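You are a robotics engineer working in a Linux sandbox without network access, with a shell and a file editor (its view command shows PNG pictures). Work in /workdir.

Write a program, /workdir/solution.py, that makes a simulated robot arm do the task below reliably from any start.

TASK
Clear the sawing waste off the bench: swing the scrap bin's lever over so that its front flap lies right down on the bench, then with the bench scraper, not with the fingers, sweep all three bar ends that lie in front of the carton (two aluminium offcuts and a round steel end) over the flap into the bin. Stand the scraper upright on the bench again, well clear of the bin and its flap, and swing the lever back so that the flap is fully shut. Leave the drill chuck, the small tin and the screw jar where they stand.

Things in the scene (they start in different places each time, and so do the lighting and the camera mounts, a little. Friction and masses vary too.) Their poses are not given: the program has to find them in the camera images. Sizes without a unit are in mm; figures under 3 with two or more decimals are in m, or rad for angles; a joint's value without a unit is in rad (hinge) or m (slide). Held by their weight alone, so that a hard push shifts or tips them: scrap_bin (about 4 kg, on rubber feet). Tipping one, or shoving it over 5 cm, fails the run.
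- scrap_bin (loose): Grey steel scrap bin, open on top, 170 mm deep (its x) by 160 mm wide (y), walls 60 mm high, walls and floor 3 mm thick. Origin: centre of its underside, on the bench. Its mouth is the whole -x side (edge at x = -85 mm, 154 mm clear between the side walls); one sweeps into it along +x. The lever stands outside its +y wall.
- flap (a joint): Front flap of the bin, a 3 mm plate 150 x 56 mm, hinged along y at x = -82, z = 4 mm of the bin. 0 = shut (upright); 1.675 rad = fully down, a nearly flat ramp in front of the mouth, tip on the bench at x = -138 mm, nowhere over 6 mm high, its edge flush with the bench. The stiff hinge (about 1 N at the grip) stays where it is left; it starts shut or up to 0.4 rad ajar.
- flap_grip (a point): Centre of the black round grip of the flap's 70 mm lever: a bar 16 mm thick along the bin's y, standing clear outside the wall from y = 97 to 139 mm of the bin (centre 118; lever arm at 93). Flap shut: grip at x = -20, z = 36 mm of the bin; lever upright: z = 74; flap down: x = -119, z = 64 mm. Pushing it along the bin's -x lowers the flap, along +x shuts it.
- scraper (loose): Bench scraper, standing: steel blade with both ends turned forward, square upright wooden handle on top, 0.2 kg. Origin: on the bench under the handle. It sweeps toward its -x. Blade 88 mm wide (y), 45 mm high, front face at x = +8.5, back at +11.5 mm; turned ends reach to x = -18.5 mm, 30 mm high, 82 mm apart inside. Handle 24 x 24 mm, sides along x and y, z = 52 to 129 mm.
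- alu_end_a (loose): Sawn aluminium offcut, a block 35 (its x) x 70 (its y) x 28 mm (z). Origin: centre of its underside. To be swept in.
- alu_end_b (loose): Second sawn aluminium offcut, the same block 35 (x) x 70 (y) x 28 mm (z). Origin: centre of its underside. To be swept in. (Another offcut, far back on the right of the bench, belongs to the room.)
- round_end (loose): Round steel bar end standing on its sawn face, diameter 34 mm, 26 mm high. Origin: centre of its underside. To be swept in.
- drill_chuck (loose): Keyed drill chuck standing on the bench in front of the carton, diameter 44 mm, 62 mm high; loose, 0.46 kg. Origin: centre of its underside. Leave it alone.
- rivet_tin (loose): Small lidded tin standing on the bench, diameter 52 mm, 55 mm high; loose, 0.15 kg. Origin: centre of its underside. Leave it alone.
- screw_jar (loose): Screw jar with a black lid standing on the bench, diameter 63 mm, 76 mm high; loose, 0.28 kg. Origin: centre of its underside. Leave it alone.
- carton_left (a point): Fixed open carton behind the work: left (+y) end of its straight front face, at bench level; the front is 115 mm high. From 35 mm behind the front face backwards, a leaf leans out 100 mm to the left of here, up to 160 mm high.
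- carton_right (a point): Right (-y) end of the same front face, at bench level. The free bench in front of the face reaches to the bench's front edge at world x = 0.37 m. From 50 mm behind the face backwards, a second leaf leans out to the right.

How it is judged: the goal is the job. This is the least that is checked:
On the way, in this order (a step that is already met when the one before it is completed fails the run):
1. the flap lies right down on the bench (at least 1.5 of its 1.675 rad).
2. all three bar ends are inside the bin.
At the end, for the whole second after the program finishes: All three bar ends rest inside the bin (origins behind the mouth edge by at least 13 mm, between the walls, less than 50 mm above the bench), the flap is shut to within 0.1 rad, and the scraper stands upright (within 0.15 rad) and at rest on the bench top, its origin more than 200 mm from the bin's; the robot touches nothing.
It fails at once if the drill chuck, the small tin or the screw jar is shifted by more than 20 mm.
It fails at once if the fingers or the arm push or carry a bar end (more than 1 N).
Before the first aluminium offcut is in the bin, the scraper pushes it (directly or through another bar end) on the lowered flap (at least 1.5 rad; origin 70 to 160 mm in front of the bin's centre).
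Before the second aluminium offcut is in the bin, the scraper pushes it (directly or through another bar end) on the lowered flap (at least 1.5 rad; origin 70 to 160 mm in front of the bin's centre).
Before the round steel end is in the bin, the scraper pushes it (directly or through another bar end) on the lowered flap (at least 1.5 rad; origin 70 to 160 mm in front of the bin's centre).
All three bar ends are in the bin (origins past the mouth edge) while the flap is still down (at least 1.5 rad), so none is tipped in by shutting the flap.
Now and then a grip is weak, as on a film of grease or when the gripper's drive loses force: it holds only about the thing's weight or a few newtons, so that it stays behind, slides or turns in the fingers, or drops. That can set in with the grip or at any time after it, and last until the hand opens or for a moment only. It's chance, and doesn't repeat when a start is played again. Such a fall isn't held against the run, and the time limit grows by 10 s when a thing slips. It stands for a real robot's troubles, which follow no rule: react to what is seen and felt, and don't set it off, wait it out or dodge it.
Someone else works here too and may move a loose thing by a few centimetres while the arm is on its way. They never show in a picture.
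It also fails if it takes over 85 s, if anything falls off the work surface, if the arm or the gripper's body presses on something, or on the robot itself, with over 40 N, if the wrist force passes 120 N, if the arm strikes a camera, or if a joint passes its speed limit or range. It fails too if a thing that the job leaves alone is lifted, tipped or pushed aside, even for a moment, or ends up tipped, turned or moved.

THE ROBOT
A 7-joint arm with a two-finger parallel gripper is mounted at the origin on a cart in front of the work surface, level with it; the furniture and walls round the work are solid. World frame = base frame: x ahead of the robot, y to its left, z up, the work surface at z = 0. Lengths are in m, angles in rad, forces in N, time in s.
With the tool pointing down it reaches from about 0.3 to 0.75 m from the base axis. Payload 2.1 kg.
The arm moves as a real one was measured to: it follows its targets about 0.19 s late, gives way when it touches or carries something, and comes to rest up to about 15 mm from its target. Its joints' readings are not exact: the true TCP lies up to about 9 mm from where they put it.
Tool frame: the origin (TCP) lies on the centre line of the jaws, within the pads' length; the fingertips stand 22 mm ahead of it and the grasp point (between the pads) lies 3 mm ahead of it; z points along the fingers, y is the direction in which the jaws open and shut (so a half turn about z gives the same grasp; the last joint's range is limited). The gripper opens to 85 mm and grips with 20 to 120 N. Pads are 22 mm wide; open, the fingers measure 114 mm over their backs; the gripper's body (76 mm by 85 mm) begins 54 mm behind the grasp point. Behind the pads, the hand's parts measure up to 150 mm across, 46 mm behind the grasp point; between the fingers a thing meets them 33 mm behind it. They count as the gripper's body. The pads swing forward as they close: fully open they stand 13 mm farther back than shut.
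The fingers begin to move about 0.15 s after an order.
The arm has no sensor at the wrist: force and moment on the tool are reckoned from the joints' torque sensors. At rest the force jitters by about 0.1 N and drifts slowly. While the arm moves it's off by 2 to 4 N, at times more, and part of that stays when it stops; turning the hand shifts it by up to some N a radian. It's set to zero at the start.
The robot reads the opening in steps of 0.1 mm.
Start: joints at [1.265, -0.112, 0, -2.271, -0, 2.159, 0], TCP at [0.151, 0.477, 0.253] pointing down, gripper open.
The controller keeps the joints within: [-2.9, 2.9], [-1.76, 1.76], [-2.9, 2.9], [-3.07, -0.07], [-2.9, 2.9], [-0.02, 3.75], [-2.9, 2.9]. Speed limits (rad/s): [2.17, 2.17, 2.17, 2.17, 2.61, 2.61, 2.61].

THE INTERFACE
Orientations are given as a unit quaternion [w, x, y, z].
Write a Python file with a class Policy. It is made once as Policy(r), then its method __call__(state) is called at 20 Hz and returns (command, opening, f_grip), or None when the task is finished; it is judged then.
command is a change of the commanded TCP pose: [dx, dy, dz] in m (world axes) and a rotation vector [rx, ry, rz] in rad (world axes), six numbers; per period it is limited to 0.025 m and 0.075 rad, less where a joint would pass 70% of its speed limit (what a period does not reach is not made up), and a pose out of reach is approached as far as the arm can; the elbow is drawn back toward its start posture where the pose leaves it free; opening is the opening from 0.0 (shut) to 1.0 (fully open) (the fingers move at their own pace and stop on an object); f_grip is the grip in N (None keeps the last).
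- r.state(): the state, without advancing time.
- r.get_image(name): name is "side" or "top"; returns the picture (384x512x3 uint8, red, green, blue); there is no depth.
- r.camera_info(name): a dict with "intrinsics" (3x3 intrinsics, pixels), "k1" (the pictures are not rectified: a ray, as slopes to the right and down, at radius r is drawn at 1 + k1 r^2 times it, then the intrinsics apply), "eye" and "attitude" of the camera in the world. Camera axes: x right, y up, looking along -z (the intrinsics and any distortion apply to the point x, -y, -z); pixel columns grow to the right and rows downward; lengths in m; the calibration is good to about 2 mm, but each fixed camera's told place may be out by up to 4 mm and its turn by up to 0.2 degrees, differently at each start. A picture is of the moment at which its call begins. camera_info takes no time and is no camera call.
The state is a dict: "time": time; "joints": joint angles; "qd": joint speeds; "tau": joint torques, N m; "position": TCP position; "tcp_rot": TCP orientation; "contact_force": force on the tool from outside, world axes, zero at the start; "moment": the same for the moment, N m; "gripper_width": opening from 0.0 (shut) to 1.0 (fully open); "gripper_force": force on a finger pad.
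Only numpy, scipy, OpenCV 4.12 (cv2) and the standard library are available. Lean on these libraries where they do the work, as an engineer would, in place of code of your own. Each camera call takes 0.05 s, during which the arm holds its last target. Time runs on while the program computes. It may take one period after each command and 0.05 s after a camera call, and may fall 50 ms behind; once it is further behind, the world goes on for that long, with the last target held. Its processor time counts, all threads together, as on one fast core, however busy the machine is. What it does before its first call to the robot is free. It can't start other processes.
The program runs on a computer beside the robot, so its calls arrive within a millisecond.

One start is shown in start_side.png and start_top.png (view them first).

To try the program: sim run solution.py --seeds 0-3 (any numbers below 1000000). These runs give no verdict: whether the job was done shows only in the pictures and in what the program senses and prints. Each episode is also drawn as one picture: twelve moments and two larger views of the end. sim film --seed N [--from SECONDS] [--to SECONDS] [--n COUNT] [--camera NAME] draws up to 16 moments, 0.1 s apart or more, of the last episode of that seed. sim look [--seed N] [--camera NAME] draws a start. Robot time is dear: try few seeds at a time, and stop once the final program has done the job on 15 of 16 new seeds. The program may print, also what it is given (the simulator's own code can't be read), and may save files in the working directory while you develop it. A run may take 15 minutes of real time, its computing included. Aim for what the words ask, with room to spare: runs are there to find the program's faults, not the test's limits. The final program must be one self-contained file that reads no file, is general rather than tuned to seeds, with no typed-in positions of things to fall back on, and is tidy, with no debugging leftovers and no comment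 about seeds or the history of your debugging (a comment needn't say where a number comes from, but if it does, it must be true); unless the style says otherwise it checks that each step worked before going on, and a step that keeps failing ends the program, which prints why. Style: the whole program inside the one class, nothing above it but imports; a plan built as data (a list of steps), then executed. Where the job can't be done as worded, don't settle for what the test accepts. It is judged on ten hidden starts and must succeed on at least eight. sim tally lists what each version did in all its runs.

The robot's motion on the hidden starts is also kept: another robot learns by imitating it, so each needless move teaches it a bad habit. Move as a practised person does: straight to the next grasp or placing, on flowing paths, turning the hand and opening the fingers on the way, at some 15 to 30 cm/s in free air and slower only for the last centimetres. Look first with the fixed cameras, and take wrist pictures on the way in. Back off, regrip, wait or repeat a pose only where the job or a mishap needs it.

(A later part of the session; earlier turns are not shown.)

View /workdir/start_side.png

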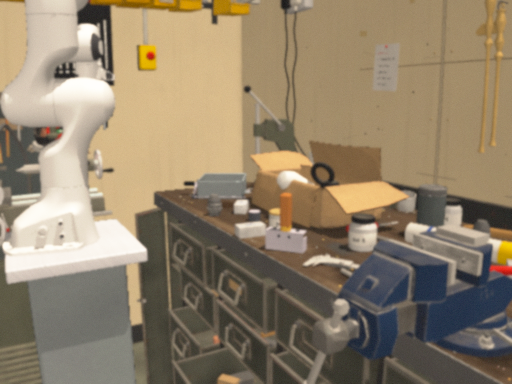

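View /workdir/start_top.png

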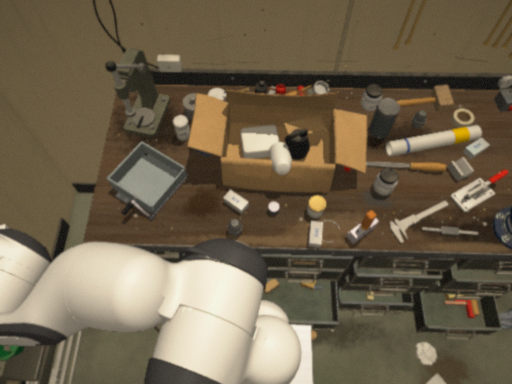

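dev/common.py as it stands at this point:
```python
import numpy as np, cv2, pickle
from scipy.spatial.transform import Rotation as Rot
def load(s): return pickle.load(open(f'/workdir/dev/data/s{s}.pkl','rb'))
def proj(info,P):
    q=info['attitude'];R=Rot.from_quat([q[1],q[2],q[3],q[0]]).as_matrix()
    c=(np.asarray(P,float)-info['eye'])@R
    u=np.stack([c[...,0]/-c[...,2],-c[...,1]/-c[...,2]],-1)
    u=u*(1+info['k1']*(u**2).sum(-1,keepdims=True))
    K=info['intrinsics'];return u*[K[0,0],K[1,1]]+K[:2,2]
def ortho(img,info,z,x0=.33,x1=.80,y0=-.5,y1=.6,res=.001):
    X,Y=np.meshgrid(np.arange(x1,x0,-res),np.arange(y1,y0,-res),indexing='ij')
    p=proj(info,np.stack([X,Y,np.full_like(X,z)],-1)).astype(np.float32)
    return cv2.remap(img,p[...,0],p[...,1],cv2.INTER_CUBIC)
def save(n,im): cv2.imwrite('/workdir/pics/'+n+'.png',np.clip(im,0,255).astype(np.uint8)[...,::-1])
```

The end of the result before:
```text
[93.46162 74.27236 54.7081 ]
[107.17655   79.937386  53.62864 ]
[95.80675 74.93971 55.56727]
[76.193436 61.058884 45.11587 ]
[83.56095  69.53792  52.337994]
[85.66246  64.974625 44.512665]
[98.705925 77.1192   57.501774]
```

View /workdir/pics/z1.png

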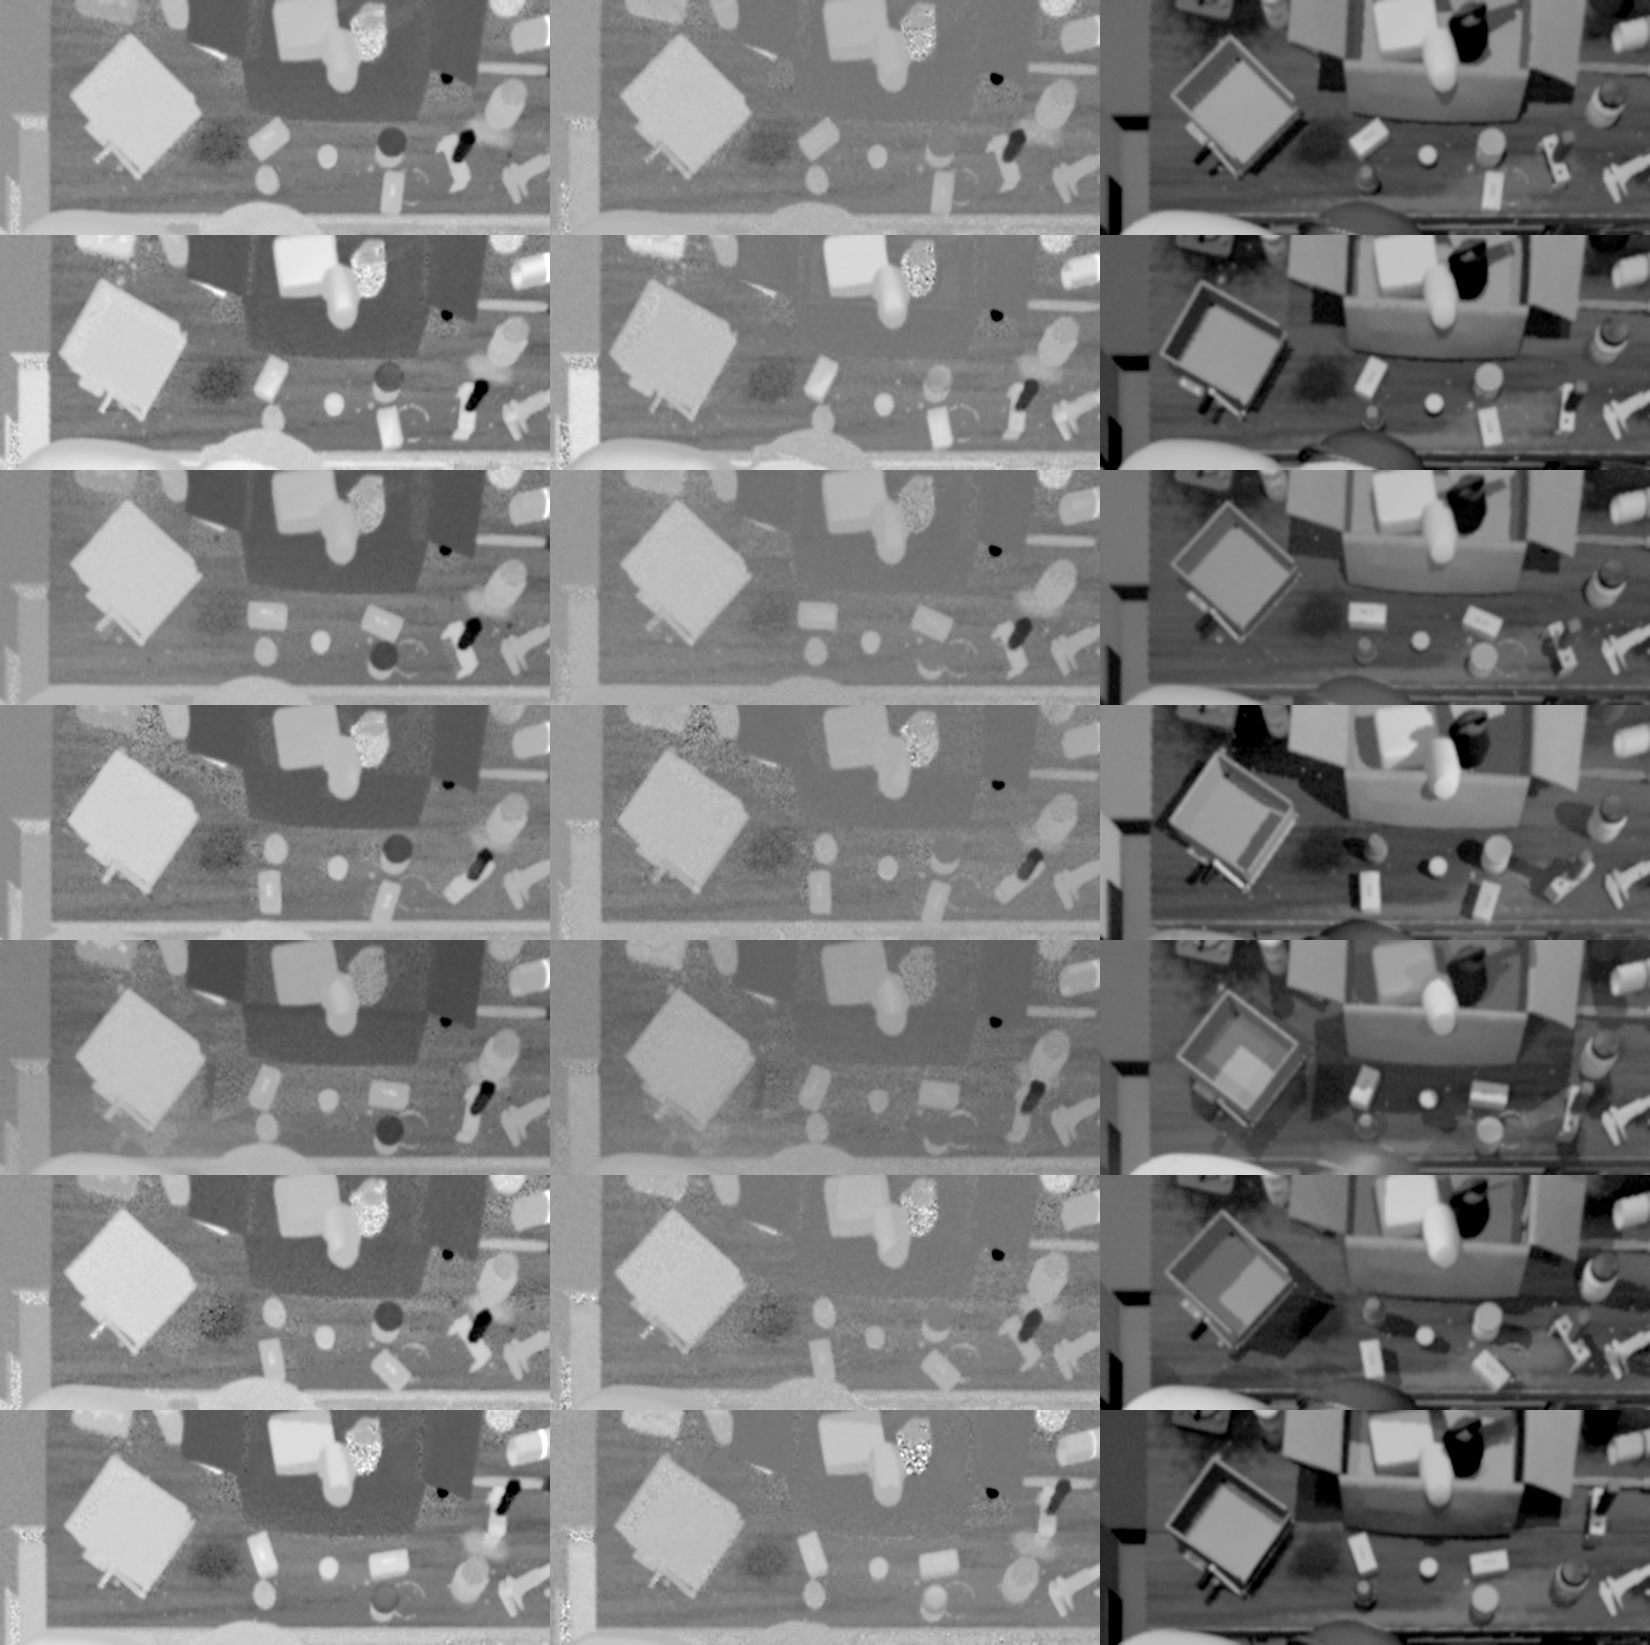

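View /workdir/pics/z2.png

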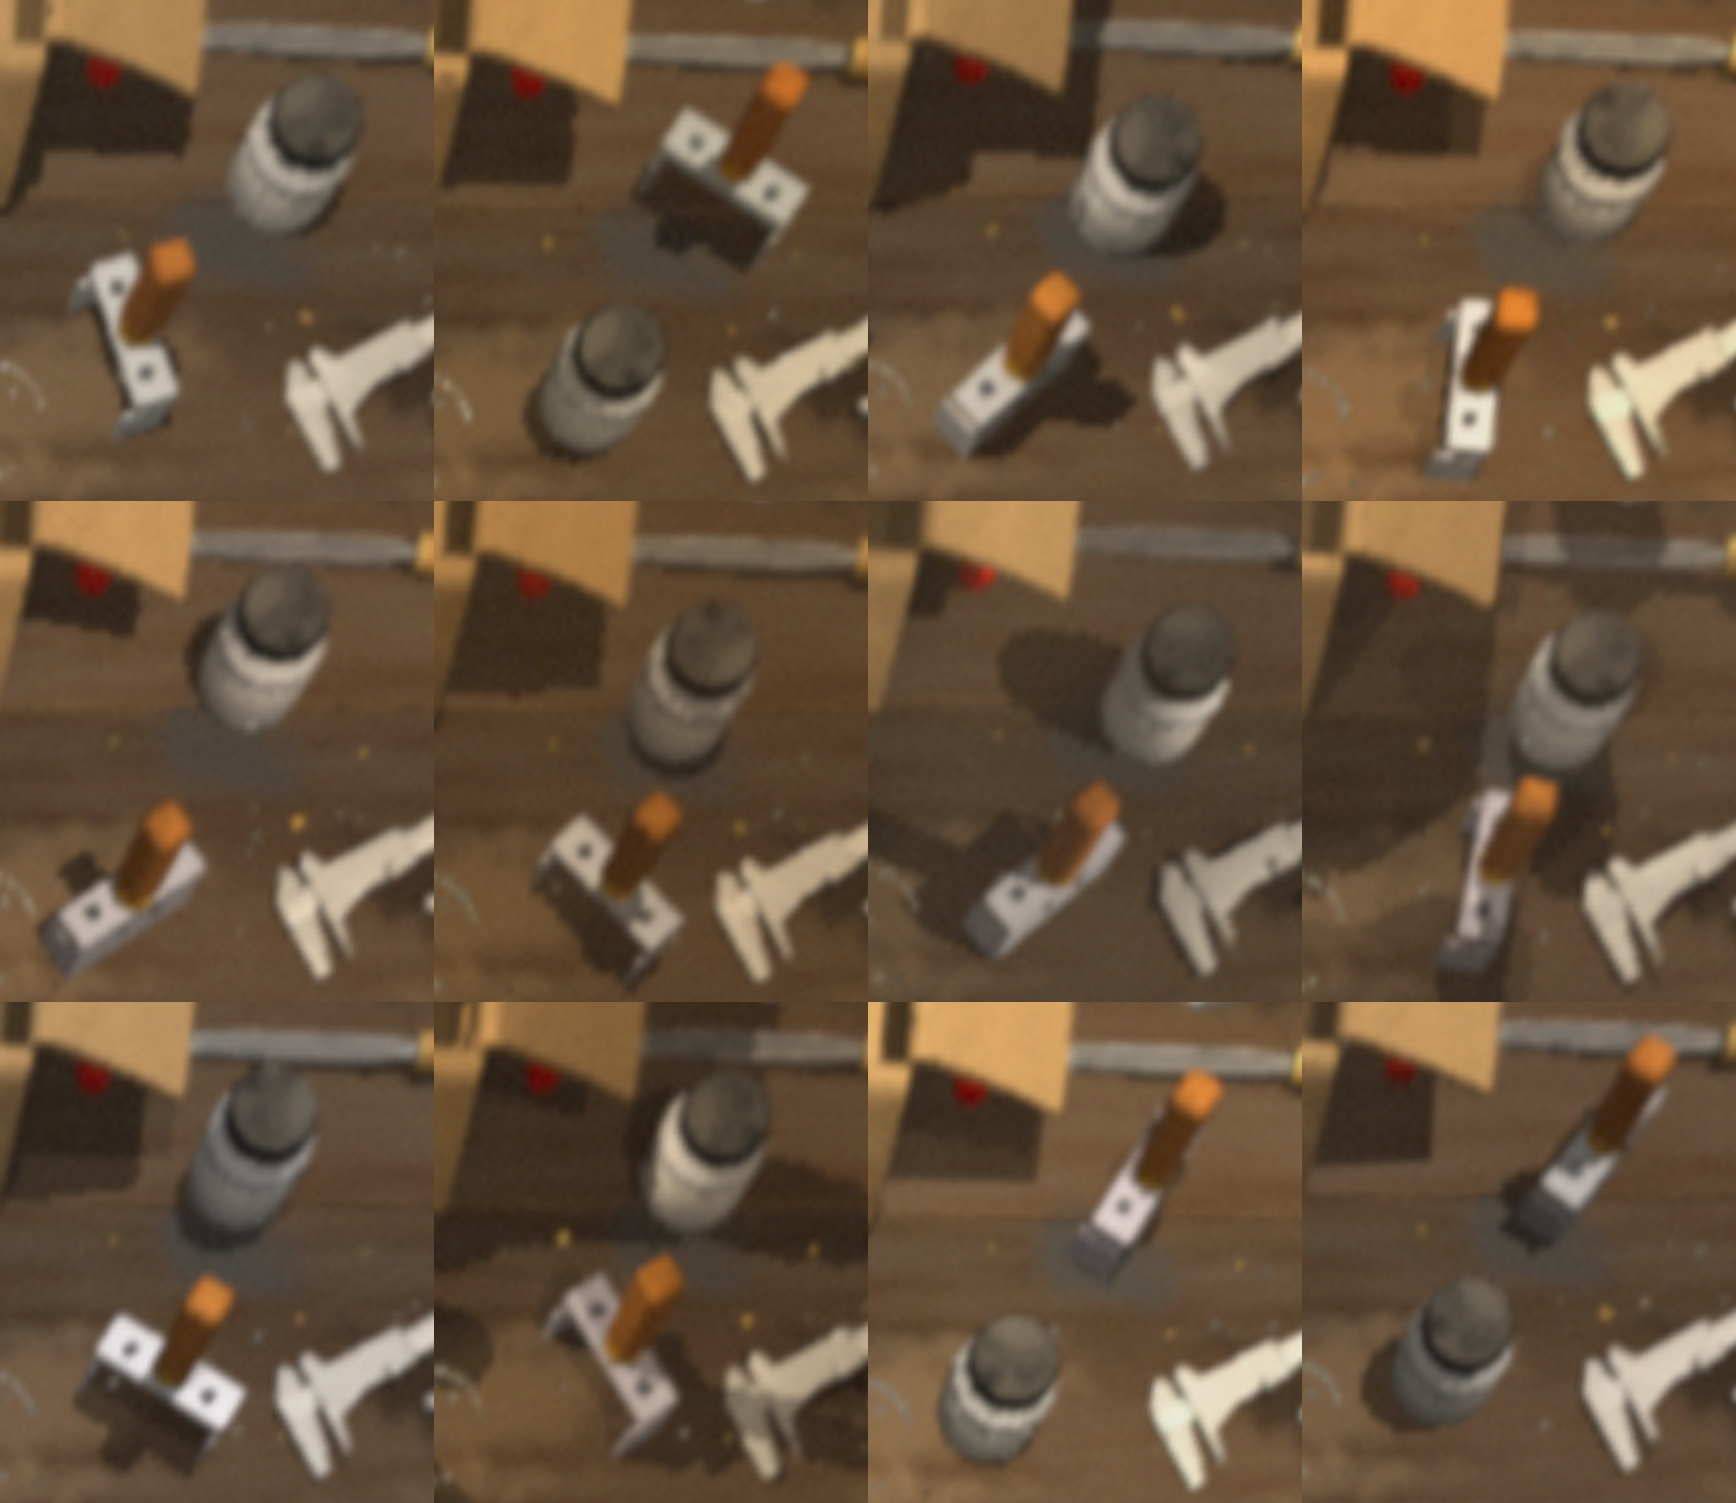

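```bash
cd /workdir/dev; cat > p_head.py <<'E'
from types import SimpleNamespace as Record

import cv2
import numpy as np
from scipy.interpolate import BSpline, CubicSpline
from scipy.ndimage import gaussian_filter1d
from scipy.optimize import differential_evolution, least_squares
from scipy.spatial.transform import Rotation


class Policy:
    BENCH_EDGE = 0.37
    REACH = 0.78
    HINGE = np.array([-0.082, 0.0, 0.004])
    FLAP_DOWN = 1.675
    GRIP = np.array([0.062, 0.120, 0.032])
    PIECES = ("block_1", "block_2", "round")
    RADIUS = {"round": 0.017, "chuck": 0.022, "tin": 0.026, "jar": 0.0315}

E
cat > p_vision.py <<'E'
    # ------------------------------------------------------------------ geometry

    @staticmethod
    def pose(position=(0, 0, 0), turn=(0, 0, 0)):
        """4x4 transform(s) from position(s) and rotation vector(s)."""
        position, turn = np.broadcast_arrays(np.asarray(position, float), np.asarray(turn, float))
        out = np.zeros(position.shape[:-1] + (4, 4))
        out[..., :3, :3] = Rotation.from_rotvec(np.array(turn)).as_matrix()
        out[..., :3, 3] = position
        out[..., 3, 3] = 1
        return out

    def flat(self, x, y, yaw, z=0.0):
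        """Transform(s) of something upright."""
        x, y, yaw, z = np.broadcast_arrays(x, y, yaw, z)
        return self.pose(np.stack([x, y, z], -1), np.multiply.outer(yaw, [0, 0, 1]))

    @staticmethod
    def apply(pose, points):
        return np.asarray(points) @ np.swapaxes(pose[..., :3, :3], -1, -2) + (
            pose[:3, 3] if pose.ndim == 2 else pose[:, None, :3, 3])

    @staticmethod
    def yaw(pose):
        return np.arctan2(pose[1, 0], pose[0, 0])

    @staticmethod
    def wrap(angle, period=2 * np.pi):
        return (angle + period / 2) % period - period / 2

    def hinged(self, angle):
        """Pose of the flap with its lever in the bin's frame."""
        return self.pose(self.HINGE, np.multiply.outer(angle, [0, -1, 0]))

    def build_models(self):
        """Every thing as upright prisms (mm), each with the (tint, shine) of its sides and top."""
        def box(x0, x1, y0, y1, z0, z1, paint):
            return np.array([[x0, y0], [x1, y0], [x1, y1], [x0, y1]]), z0, z1, paint

        def can(radius, z0, z1, paint):
            a = np.linspace(0, 2 * np.pi, 20, endpoint=False)
            return radius * np.c_[np.cos(a), np.sin(a)], z0, z1, paint

        grey, steel, wood = ((1, 0), (1, 0)), ((1, 0), (1, 1)), ((-1, 0), (-1, 0))
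        block = [box(-17.5, 17.5, -35, 35, 0, 28, steel)]
        shapes = {
            "bin": [box(-85, 85, -80, -77, 0, 60, grey), box(-85, 85, 77, 80, 0, 60, grey),
                    box(82, 85, -80, 80, 0, 60, grey), box(-85, 85, -80, 80, 0, 3, grey)],
            "flap": [box(-1.5, 1.5, -75, 75, 0, 56, grey), box(55, 69, 97, 139, 25, 39, grey)],
            "scraper": [box(8.5, 11.5, -44, 44, 0, 45, grey), box(-18.5, 8.5, -44, -41, 0, 30, grey),
                        box(-18.5, 8.5, 41, 44, 0, 30, grey), box(-12, 11.5, -44, 44, 42, 45, steel),
                        box(-11, 11, -11, 11, 47, 129, wood)],
            "block_1": block, "block_2": block,
            "round": [can(17, 0, 26, steel)],
            "chuck": [can(19, 0, 14, grey), can(22, 14, 40, grey), can(12, 40, 62, grey)],
            "tin": [can(25, 0, 48, grey), can(26, 48, 55, ((-1, 0), (-1, 1)))],
            "jar": [can(31.5, 0, 56, grey), can(26, 62, 76, grey)],
        }
        return {name: self.build_model(prisms) for name, prisms in shapes.items()}

    @staticmethod
    def build_model(prisms):
        """Corners and face planes of each prism, and points along all edges."""
        solids, edges = [], []
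        up = np.array([0.0, 0.0, 1.0])
        for outline, z0, z1, paint in prisms:
            low, high = (np.c_[outline, np.full(len(outline), z)] / 1000 for z in (z0, z1))
            along = np.roll(low, -1, 0) - low
            out = np.cross(along, up) / np.linalg.norm(along, axis=1, keepdims=True)
            normals = np.vstack([out, up, -up])
            solids.append(Record(low=low, high=high, paint=paint, normals=normals,
                                 offsets=np.sum(normals * np.vstack([low, high[0], low[0]]), 1)))
            for i in range(len(low)):
                for start, step, other, smooth in ((low[i], along[i], -up, 0), (high[i], along[i], up, 0),
                                                   (low[i], high[i] - low[i], out[i - 1], len(low) > 4)):
                    length = np.linalg.norm(step)
                    count = min(int(length / 0.0045), 14)
                    edges += [np.r_[start + step * (k + 0.5) / count, step / length, out[i], other, smooth]
                              for k in range(count)]
        return Record(solids=solids, edges=np.array(edges))

    def arm_spheres(self, state):
        """Centres and radii of spheres that cover the arm, to tell what it hides."""
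        links = ((0, 0.333, 0), (0, 0, -1), (0, 0.316, 1), (0.0825, 0, 1),
                 (-0.0825, 0.384, -1), (0, 0, 1), (0.088, 0, 1))
        frames = [np.eye(4)]
        for (a, d, twist), angle in zip(links, state["joints"]):
            frames.append(frames[-1] @ self.pose((a, 0, 0), (twist * np.pi / 2, 0, 0))
                          @ self.pose((0, 0, d), (0, 0, angle)))
        hand = self.hand_pose(state)
        half = 0.0425 * state["gripper_width"] + 0.010
        rods = [(frames[2], (0, 0, -0.07), (0, 0, 0.07), 0.075), (frames[3], (0, 0, -0.3), (0, 0, -0.05), 0.07),
                (frames[4], (0, 0, -0.065), (0, 0, 0.065), 0.072), (frames[5], (0, 0, -0.33), (0, 0.02, -0.2), 0.066),
                (frames[5], (0, 0.03, -0.2), (0, 0.08, 0), 0.052), (frames[6], (0, 0, -0.07), (0, 0, 0.01), 0.058),
                (frames[7], (0, 0, -0.04), (0, 0, 0.08), 0.056), (hand, (0, 0, -0.15), (0, 0, -0.08), 0.046),
                (hand, (0, -0.045, -0.055), (0, 0.045, -0.055), 0.025)]
        rods += [(hand, (0, side * (half + 0.008), -0.04), (0, side * half, 0.012), 0.015) for side in (-1, 1)]
        return np.vstack([np.c_[self.apply(frame, np.linspace(a, b, 6)), np.full(6, radius)]
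                          for frame, a, b, radius in rods])

    def hand_pose(self, state):
        return self.pose(state["position"], Rotation.from_quat(state["tcp_rot"], scalar_first=True).as_rotvec())

    # ------------------------------------------------------------------ vision

    def camera(self, name):
        info = self.robot.camera_info(name)
        turn = Rotation.from_quat(info["attitude"], scalar_first=True).as_rotvec()
        return Record(pose=self.pose(info["eye"], turn), matrix=np.array(info["intrinsics"]), k1=info["k1"])

    @staticmethod
    def project(camera, points):
        local = (points - camera.pose[:3, 3]) @ camera.pose[:3, :3]
        u, v = -local[..., 0] / local[..., 2], local[..., 1] / local[..., 2]
        scale = camera.matrix[0, 0] * (1 + camera.k1 * (u * u + v * v))
        return np.stack([u * scale + camera.matrix[0, 2], v * scale + camera.matrix[1, 2]], -1).astype(np.float32)

    @staticmethod
    def unproject(camera, pixel, z):
        """Where the ray through a pixel meets the height z."""
        u, v = cv2.undistortPoints(np.array([[pixel]], float), camera.matrix, np.array([camera.k1, 0, 0, 0]))[0, 0]
        ray = camera.pose[:3, :3] @ [u, -v, -1]
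        return camera.pose[:3, 3] + ray * (z - camera.pose[2, 3]) / ray[2]

    @staticmethod
    def sample(image, pixels):
        return cv2.remap(image, pixels, None, cv2.INTER_CUBIC, borderMode=cv2.BORDER_REPLICATE)

    def bench_grid(self, step=0.004):
        """Points of the bench top within the arm's reach; rows run along x."""
        x, y = np.meshgrid(np.arange(self.BENCH_EDGE, self.REACH, step), np.arange(-0.5, 0.5, step), indexing="ij")
        return np.stack([x, y, np.zeros_like(x)], -1)

    def look(self, name):
        """Take a picture. Its `tint` is +1 on bare metal, 0 on the bench (lit or shaded) and -1 on
        wood, yellow and cardboard; `shine` is 1 where it is much brighter than the bench."""
        state, camera = self.robot.state(), self.cameras[name]
        image = self.robot.get_image(name).astype(np.float32)
        soft = cv2.GaussianBlur(image, (3, 3), 0.6) + 6
        if not hasattr(camera, "bench"):
            bench = self.sample(soft, self.project(camera, self.bench_grid()[5:45])).reshape(-1, 3)
            ratio = np.log(bench[:, 2] / bench[:, 0])
            camera.bench = np.median(bench[ratio < np.percentile(ratio, 70)], 0)
            camera.metal = 0.75 * (np.percentile(ratio, 92) - np.log(camera.bench[2] / camera.bench[0]))
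        red, green, blue = cv2.split(soft / camera.bench)
        weights = np.array([[0.12, 0.12, 0.12], [-2 * camera.bench[2] / camera.bench[0], 0, 2]])
        return Record(camera=camera, state=state, arm=self.arm_spheres(state), contrast=cv2.transform(image, weights),
                      tint=np.clip(np.log(blue / red) / camera.metal, -1, 1), shine=np.clip(np.log(green) / 0.7, 0, 1))

    def hidden(self, view, points, things):
        """Which points are behind the arm or behind one of the things, a name -> pose dict."""
        eye = view.camera.pose[:3, 3]
        rays = points - eye
        lengths = np.linalg.norm(rays, axis=1, keepdims=True)
        centres = view.arm[:, :3] - eye
        along = rays / lengths @ centres.T
        out = np.any((np.sum(centres ** 2, 1) - along ** 2 < view.arm[:, 3] ** 2) & (along < lengths), 1)
        for name, pose in things.items():
            local = self.apply(np.linalg.inv(pose), np.vstack([points, eye]))
            for solid in self.models[name].solids:
                above = local @ solid.normals.T - solid.offsets + 0.0003
                near, far = above[:-1], above[-1]
                cut = near / (near - far)
                out |= np.where(near > 0, cut, 0).max(1) < np.where(far > 0, np.where(near > 0, -1, cut), 1).min(1)
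        return out

    def outline(self, view, name, pose):
        """The edge points of a thing that the view shows, their normals in the picture,
        and the share of its edges that nothing else hides."""
        edges = self.models[name].edges
        sight = self.apply(np.linalg.inv(pose), view.camera.pose[:3, 3]) - edges[:, :3]
        first, second = np.sum(sight * edges[:, 6:9], 1) > 0, np.sum(sight * edges[:, 9:12], 1) > 0
        edges = edges[np.where(edges[:, 12] > 0, first != second, first | second)]
        points = self.apply(pose, edges[:, :3])
        own = ~self.hidden(Record(camera=view.camera, arm=view.arm[:0]), points, {name: pose})
        seen = own & ~self.hidden(view, points, {k: v for k, v in self.things.items() if k != name})
        edges = edges[seen]
        along = (self.project(view.camera, self.apply(pose, edges[:, :3] + 0.005 * edges[:, 3:6]))
                 - self.project(view.camera, points[seen]))
        normals = along[:, ::-1] * np.float32([1, -1]) / (np.linalg.norm(along, axis=1, keepdims=True) + 1e-6)
        return Record(view=view, points=edges[:, :3], normals=normals, share=seen.sum() / own.sum())

    def edge_support(self, outline, poses):
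        """For each pose, the summed contrast across the outline's edge points."""
        pixels = self.project(outline.view.camera, self.apply(poses, outline.points))
        step = (self.sample(outline.view.contrast, pixels + 0.8 * outline.normals)
                - self.sample(outline.view.contrast, pixels - 0.8 * outline.normals))
        return np.log1p(np.sum(step * step, -1) / 150).sum(-1)

    def fit(self, outlines, poses_of, span, rounds=14):
        """The parameters within +-span whose poses lay the outlines best on the pictures' edges,
        and the mean support of an edge point there."""
        outlines = [o for o in outlines if len(o.points)]
        count = sum(len(o.points) for o in outlines)
        if count < 8:
            return np.zeros(len(span)), 0.0

        def cost(parameters):
            poses = poses_of(*parameters)
            return -sum(self.edge_support(o, poses) for o in outlines) / count

        best = differential_evolution(cost, [(-s, s) for s in span], x0=np.zeros(len(span)), popsize=12, tol=0,
                                      maxiter=rounds, vectorized=True, updating="deferred", polish=False, rng=0)
        return best.x, -best.fun

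    def refine(self, views, name, pose, span=0.005):
        """Fit the place and turn of a standing thing to the edges in the views."""
        turn = 1e-9 if name in self.RADIUS else 0.06 if name == "bin" else 0.17

        def poses_of(x, y, yaw):
            return pose @ self.flat(x, y, yaw)

        best, support = self.fit([self.outline(v, name, pose) for v in views], poses_of, (span, span, turn))
        return poses_of(*best), support

    def paint(self, camera, name, pose, corner, shape):
        """The tint, shine and cover that a thing would have in a window of the picture."""
        canvas = np.zeros(shape + (3,), np.float32)
        parts = [(solid, pose) for solid in self.models[name].solids]
        if name == "bin":
            parts += [(solid, pose @ self.hinged(self.flap_angle)) for solid in self.models["flap"].solids]
        for solid, frame in parts:
            pixels = self.project(camera, self.apply(frame, np.vstack([solid.high, solid.low]))) - corner
            pixels = np.int32(16 * pixels)
            for face, colour in zip((pixels, pixels[:len(solid.high)]), solid.paint):
                cv2.fillConvexPoly(canvas, cv2.convexHull(face), colour + (1,), shift=4)
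        return canvas

    def search(self, view, name, centre, span, yaws=None):
        """Match a thing's silhouette to the top view within +-span of a place; gives (score, pose)."""
        camera = view.camera
        if yaws is None:
            yaws = [0] if name in self.RADIUS else np.arange(0, np.pi if "block" in name else 2 * np.pi, np.pi / 12)
        origin = self.project(camera, np.array([*centre, 0.0]))
        half, slack = {"bin": 60, "scraper": 40}.get(name, 26), int(span * camera.matrix[0, 0] / 1.3)
        corner = np.round(origin).astype(int) - half
        size = 2 * (half + slack) + 1
        window = [cv2.getRectSubPix(layer, (size, size), tuple(map(float, corner + half)))
                  for layer in (view.tint, view.shine)]
        others = np.zeros((size, size), bool)
        for other, pose in self.things.items():
            if other not in (name, "flap", "bin"):
                others |= self.paint(camera, other, pose, corner - slack, others.shape)[..., 2] > 0
        tint, shine = (np.where(others, 0, layer) for layer in window)
        best = (-np.inf, None)
        for yaw in yaws:
            want, bright, cover = cv2.split(self.paint(camera, name, self.flat(*centre, yaw), corner, (2 * half + 1,) * 2))
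            ring = cv2.dilate(cover, np.ones((5, 5))) - cover
            score = (cv2.matchTemplate(tint, want / cover.sum(), cv2.TM_CCORR)
                     - cv2.matchTemplate(np.abs(tint), 0.8 * ring / ring.sum(), cv2.TM_CCORR))
            if bright.any() or name == "chuck":
                kernel = bright / bright.sum() - 0.5 * ring / ring.sum() if bright.any() else -cover / cover.sum()
                score += 0.5 * cv2.matchTemplate(shine, kernel, cv2.TM_CCORR)
            _, peak, _, at = cv2.minMaxLoc(score)
            if peak > best[0]:
                best = (peak, self.flat(*self.unproject(camera, origin + at - slack, 0)[:2], yaw))
        return best

    def find_carton(self, view):
        """The carton's front face as (x, right end's y, left end's y): the big cardboard patch."""
        grid = self.bench_grid()
        tint = cv2.blur(self.sample(view.tint, self.project(view.camera, grid)), (3, 3))
        mask = cv2.morphologyEx(np.uint8(tint < -0.3), cv2.MORPH_OPEN, np.ones((5, 15)))
        wide = np.flatnonzero(mask.sum(1) > 40)
        if not len(wide):
            raise RuntimeError("the carton is not to be seen")
        ends = grid[0, mask[wide[0]:wide[0] + 12].any(0), 1]
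        return Record(x=grid[wide[0], 0, 0], right=ends.min(), left=ends.max())
E
cat > vt.py <<'E'
import sys,time
from common import *
cv2.setNumThreads(1)
exec(open('p_head.py').read()+open('p_vision.py').read())
class Fake:
    def __init__(s,d): s.d=d
    def state(s): return s.d['state']
    def get_image(s,n): return s.d[n][0]
    def camera_info(s,n): return s.d[n+'_info']
def mk(s):
    p=Policy();p.robot=Fake(load(s));p.models=p.build_models();p.cameras={n:p.camera(n) for n in('top','side')};p.things={};p.flap_angle=.2
    return p
def draw(p,view,img,box,f=4):
    x0,y0,x1,y1=box
    o=cv2.resize(img[y0:y1,x0:x1],None,fx=f,fy=f,interpolation=cv2.INTER_CUBIC)
    for n,T in p.things.items():
        ol=p.outline(view,n,T)
        for q in p.project(view.camera,p.apply(T,ol.points)):
            cv2.circle(o,tuple(np.int32(((q-[x0,y0]+.5)*f-.5)*4)),3,(0,255,0) if n!='chuck' else (255,0,0),-1,shift=2)
    return o
if __name__=='__main__':
  ims=[]
  for s in range(32):
    p=mk(s);t=time.time();v=p.look('top');c=p.find_carton(v);out=f'{s} m{v.camera.metal:.2f} c {c.x:.3f} {c.right:.3f} {c.left:.3f}'
    for n in ['bin','tin','scraper','jar','block_1','block_2','round','chuck']:
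        if n=='bin': r=[p.search(v,n,(.53,y),.12) for y in (.3,)]
        elif n in('scraper','jar'): r=[p.search(v,n,(.5,y),.11) for y in (-.35,-.15,.05)]
        else: r=[p.search(v,n,(.47,y),.085) for y in (-.2,-.05,.1)]
        r.sort(key=lambda a:-a[0]); sc,T=r[0]
        T,sup=p.refine([v],n,T,.007);p.things[n]=T
        out+=f' |{n[:2]} {sc:.2f} {sup:.1f}'
        if n in('bin','scraper'): out+=f' {np.degrees(p.yaw(T)):.0f}'
    print(out,round(time.time()-t,2))
    ims.append(draw(p,v,p.robot.d['top'][0],(100,130,410,255),3))
  for g in range(2): save(f'o{g}',np.vstack([np.hstack(ims[16*g+i:16*g+i+2]) for i in range(0,16,2)]))
E
OMP_NUM_THREADS=1 OPENBLAS_NUM_THREADS=1 python3 vt.py
```

```text
0 m0.31 c 0.566 -0.240 0.104 |bi 0.70 1.6 -135 |ti 0.98 2.8 |sc 0.90 2.4 -71 |ja 0.64 1.9 |bl 1.21 2.9 |bl 1.01 3.3 |ro 1.25 3.3 |ch 0.71 1.6 0.43
1 m0.33 c 0.558 -0.236 0.104 |bi 0.67 1.4 -117 |ti 0.97 2.5 |sc 0.97 2.4 -33 |ja 0.73 1.8 |bl 1.20 2.7 |bl 1.15 3.6 |ro 1.23 3.2 |ch 0.69 1.3 0.4
2 m0.34 c 0.570 -0.240 0.104 |bi 0.67 1.6 -134 |ti 0.87 2.6 |sc 0.97 2.3 -136 |ja 0.58 1.8 |bl 1.21 2.8 |bl 1.08 3.8 |ro 1.19 3.2 |ch 0.68 1.5 0.4
3 m0.32 c 0.562 -0.240 0.104 |bi 0.71 1.7 -123 |ti 1.04 2.7 |sc 0.89 2.0 118 |ja 0.74 2.2 |bl 1.23 3.6 |bl 1.14 2.9 |ro 1.22 3.3 |ch 0.67 1.8 0.42
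4 m0.35 c 0.558 -0.240 0.100 |bi 0.70 2.4 45 |ti 0.73 2.3 |sc 0.73 2.2 -121 |ja 0.74 2.4 |bl 1.25 3.3 |bl 1.19 3.4 |ro 1.22 3.6 |ch 0.67 2.5 0.42
5 m0.36 c 0.562 -0.240 0.100 |bi 0.65 2.0 -132 |ti 0.64 2.2 |sc 0.83 2.0 -148 |ja 0.72 2.0 |bl 1.24 3.3 |bl 1.19 4.0 |ro 1.23 3.4 |ch 0.65 0.0 0.39
6 m0.32 c 0.570 -0.240 0.104 |bi 0.62 1.3 -123 |ti 0.95 2.3 |sc 0.76 2.4 69 |ja 0.67 1.8 |bl 1.14 3.2 |bl 1.11 3.8 |ro 1.27 3.5 |ch 0.67 1.2 0.39
7 m0.31 c 0.562 -0.240 0.108 |bi 0.65 1.5 -137 |ti 0.96 2.3 |sc 0.78 1.9 -87 |ja 0.77 2.0 |bl 1.20 3.8 |bl 1.14 3.2 |ro 1.22 3.1 |ch 0.71 1.4 0.38
8 m0.37 c 0.562 -0.240 0.104 |bi 0.71 2.1 61 |ti 0.81 2.4 |sc 0.90 3.0 70 |ja 0.64 1.9 |bl 1.26 3.4 |bl 1.13 3.6 |ro 1.20 3.7 |ch 0.52 0.0 0.35
9 m0.33 c 0.570 -0.236 0.104 |bi 0.73 1.6 -120 |ti 0.80 2.4 |sc 0.74 2.1 -140 |ja 0.74 2.0 |bl 1.16 3.2 |bl 1.03 4.1 |ro 1.26 3.6 |ch 0.71 1.6 0.35
10 m0.27 c 0.558 -0.500 0.108 |bi 0.63 1.5 -133 |ti 1.07 2.7 |sc 0.94 2.1 108 |ja 0.61 1.8 |bl 1.23 3.0 |bl 1.22 2.9 |ro 1.26 3.2 |ch 0.67 1.5 0.37
11 m0.39 c 0.622 -0.348 0.108 |bi 0.72 1.8 -135 |ti 0.88 2.7 |sc 0.84 2.4 -125 |ja 0.70 2.1 |bl 1.14 3.0 |bl 1.02 3.1 |ro 1.21 3.4 |ch 0.48 0.0 0.38
12 m0.34 c 0.562 -0.236 0.104 |bi 0.66 1.9 -132 |ti 0.92 2.5 |sc 0.88 2.7 -119 |ja 0.60 1.9 |bl 1.26 4.0 |bl 1.11 3.2 |ro 1.26 3.6 |ch 0.68 1.5 0.4
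13 m0.27 c 0.562 -0.500 0.104 |bi 0.64 1.8 -132 |ti 1.15 2.6 |sc 1.08 2.5 -125 |ja 0.59 1.6 |bl 1.24 2.8 |bl 1.10 2.9 |ro 1.23 3.2 |ch 0.73 1.7 0.38
14 m0.33 c 0.558 -0.232 0.112 |bi 0.70 1.6 -118 |ti 0.95 2.7 |sc 1.07 2.1 -147 |ja 0.57 1.8 |bl 1.22 2.9 |bl 0.99 0.0 |ro 1.22 3.3 |ch 0.67 1.6 0.39
15 m0.32 c 0.562 -0.500 0.108 |bi 0.69 2.1 45 |ti 0.86 2.4 |sc 0.96 2.6 -53 |ja 0.49 1.6 |bl 1.21 3.5 |bl 1.12 3.4 |ro 1.25 3.6 |ch 0.52 0.0 0.38
16 m0.34 c 0.566 -0.240 0.100 |bi 0.64 1.3 -123 |ti 0.86 2.4 |sc 0.92 2.0 97 |ja 0.71 1.9 |bl 1.14 4.0 |bl 1.11 3.2 |ro 1.23 3.5 |ch 0.71 1.7 0.39
17 m0.29 c 0.558 -0.240 0.104 |bi 0.61 1.1 -123 |ti 1.01 2.3 |sc 0.95 2.1 -45 |ja 0.56 1.4 |bl 1.21 2.5 |bl 1.04 3.2 |ro 1.21 2.9 |ch 0.69 1.1 0.42
18 m0.34 c 0.562 -0.232 0.108 |bi 0.69 1.5 -133 |ti 0.99 2.6 |sc 0.95 2.2 82 |ja 0.60 1.7 |bl 1.14 2.7 |bl 1.04 0.0 |ro 1.23 3.1 |ch 0.69 1.3 0.4
19 m0.28 c 0.558 -0.500 0.116 |bi 0.69 1.5 -134 |ti 1.10 2.6 |sc 0.84 2.1 -71 |ja 0.72 2.0 |bl 1.19 3.6 |bl 1.14 3.1 |ro 1.24 3.0 |ch 0.69 1.3 0.4
20 m0.32 c 0.558 -0.244 0.100 |bi 0.63 1.7 -123 |ti 0.99 2.7 |sc 0.93 2.0 -140 |ja 0.62 1.6 |bl 1.00 2.6 |bl 0.67 1.5 |ro 1.23 3.2 |ch 0.11 0.8 0.39
21 m0.27 c 0.566 -0.500 0.104 |bi 0.66 1.5 -135 |ti 1.13 2.6 |sc 0.66 1.8 61 |ja 0.69 1.8 |bl 1.19 2.9 |bl 1.17 2.9 |ro 1.21 3.1 |ch 0.68 1.4 0.39
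22 m0.39 c 0.566 -0.244 0.048 |bi 0.72 1.8 -122 |ti 0.65 2.6 |sc 0.86 2.6 95 |ja 0.62 2.0 |bl 1.27 3.8 |bl 1.21 3.5 |ro 1.24 4.0 |ch 0.67 1.7 0.37
23 m0.32 c 0.566 -0.240 0.100 |bi 0.66 1.2 -132 |ti 0.97 2.7 |sc 0.86 2.3 -59 |ja 0.57 1.7 |bl 1.11 2.6 |bl 1.05 3.4 |ro 1.18 3.1 |ch 0.67 1.4 0.41
24 m0.36 c 0.562 -0.232 0.112 |bi 0.67 1.4 -123 |ti 0.67 2.0 |sc 0.71 2.3 85 |ja 0.65 1.8 |bl 1.19 3.4 |bl 1.12 3.8 |ro 1.19 3.7 |ch 0.67 2.3 0.4
25 m0.30 c 0.554 -0.240 0.108 |bi 0.60 1.1 -123 |ti 1.07 2.3 |sc 0.84 2.5 65 |ja 0.58 1.6 |bl 1.11 2.5 |bl 1.09 2.3 |ro 1.15 2.8 |ch 0.50 0.0 0.39
26 m0.32 c 0.558 -0.236 0.108 |bi 0.71 1.5 -121 |ti 0.91 2.5 |sc 0.88 2.6 -118 |ja 0.61 1.9 |bl 1.21 2.9 |bl 1.14 3.9 |ro 1.23 3.3 |ch 0.66 1.5 0.41
27 m0.33 c 0.566 -0.240 0.104 |bi 0.56 0.9 -121 |ti 0.93 2.4 |sc 1.05 2.1 -149 |ja 0.62 1.7 |bl 1.20 3.0 |bl 1.20 3.7 |ro 1.26 3.6 |ch 0.69 1.4 0.4
28 m0.33 c 0.562 -0.232 0.108 |bi 0.72 1.8 -136 |ti 0.90 2.6 |sc 0.94 2.9 -32 |ja 0.58 1.9 |bl 1.25 3.4 |bl 1.08 3.6 |ro 1.23 3.7 |ch 0.52 0.0 0.38
29 m0.34 c 0.554 -0.232 0.108 |bi 0.64 1.8 -132 |ti 0.98 2.6 |sc 0.81 2.3 -117 |ja 0.70 2.0 |bl 1.26 2.9 |bl 1.11 3.0 |ro 1.26 3.5 |ch 0.64 0.0 0.36
30 m0.32 c 0.554 -0.500 0.096 |bi 0.69 1.4 -123 |ti 0.98 2.6 |sc 0.88 2.6 65 |ja 0.59 1.6 |bl 1.25 2.8 |bl 1.21 3.1 |ro 1.22 3.5 |ch 0.46 0.0 0.4
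31 m0.32 c 0.578 -0.240 0.104 |bi 0.65 1.2 -123 |ti 0.76 2.2 |sc 0.73 2.1 116 |ja 0.74 1.8 |bl 1.21 3.2 |bl 0.97 0.0 |ro 1.26 3.7 |ch 0.69 1.5 0.39
```

View /workdir/pics/o0.png

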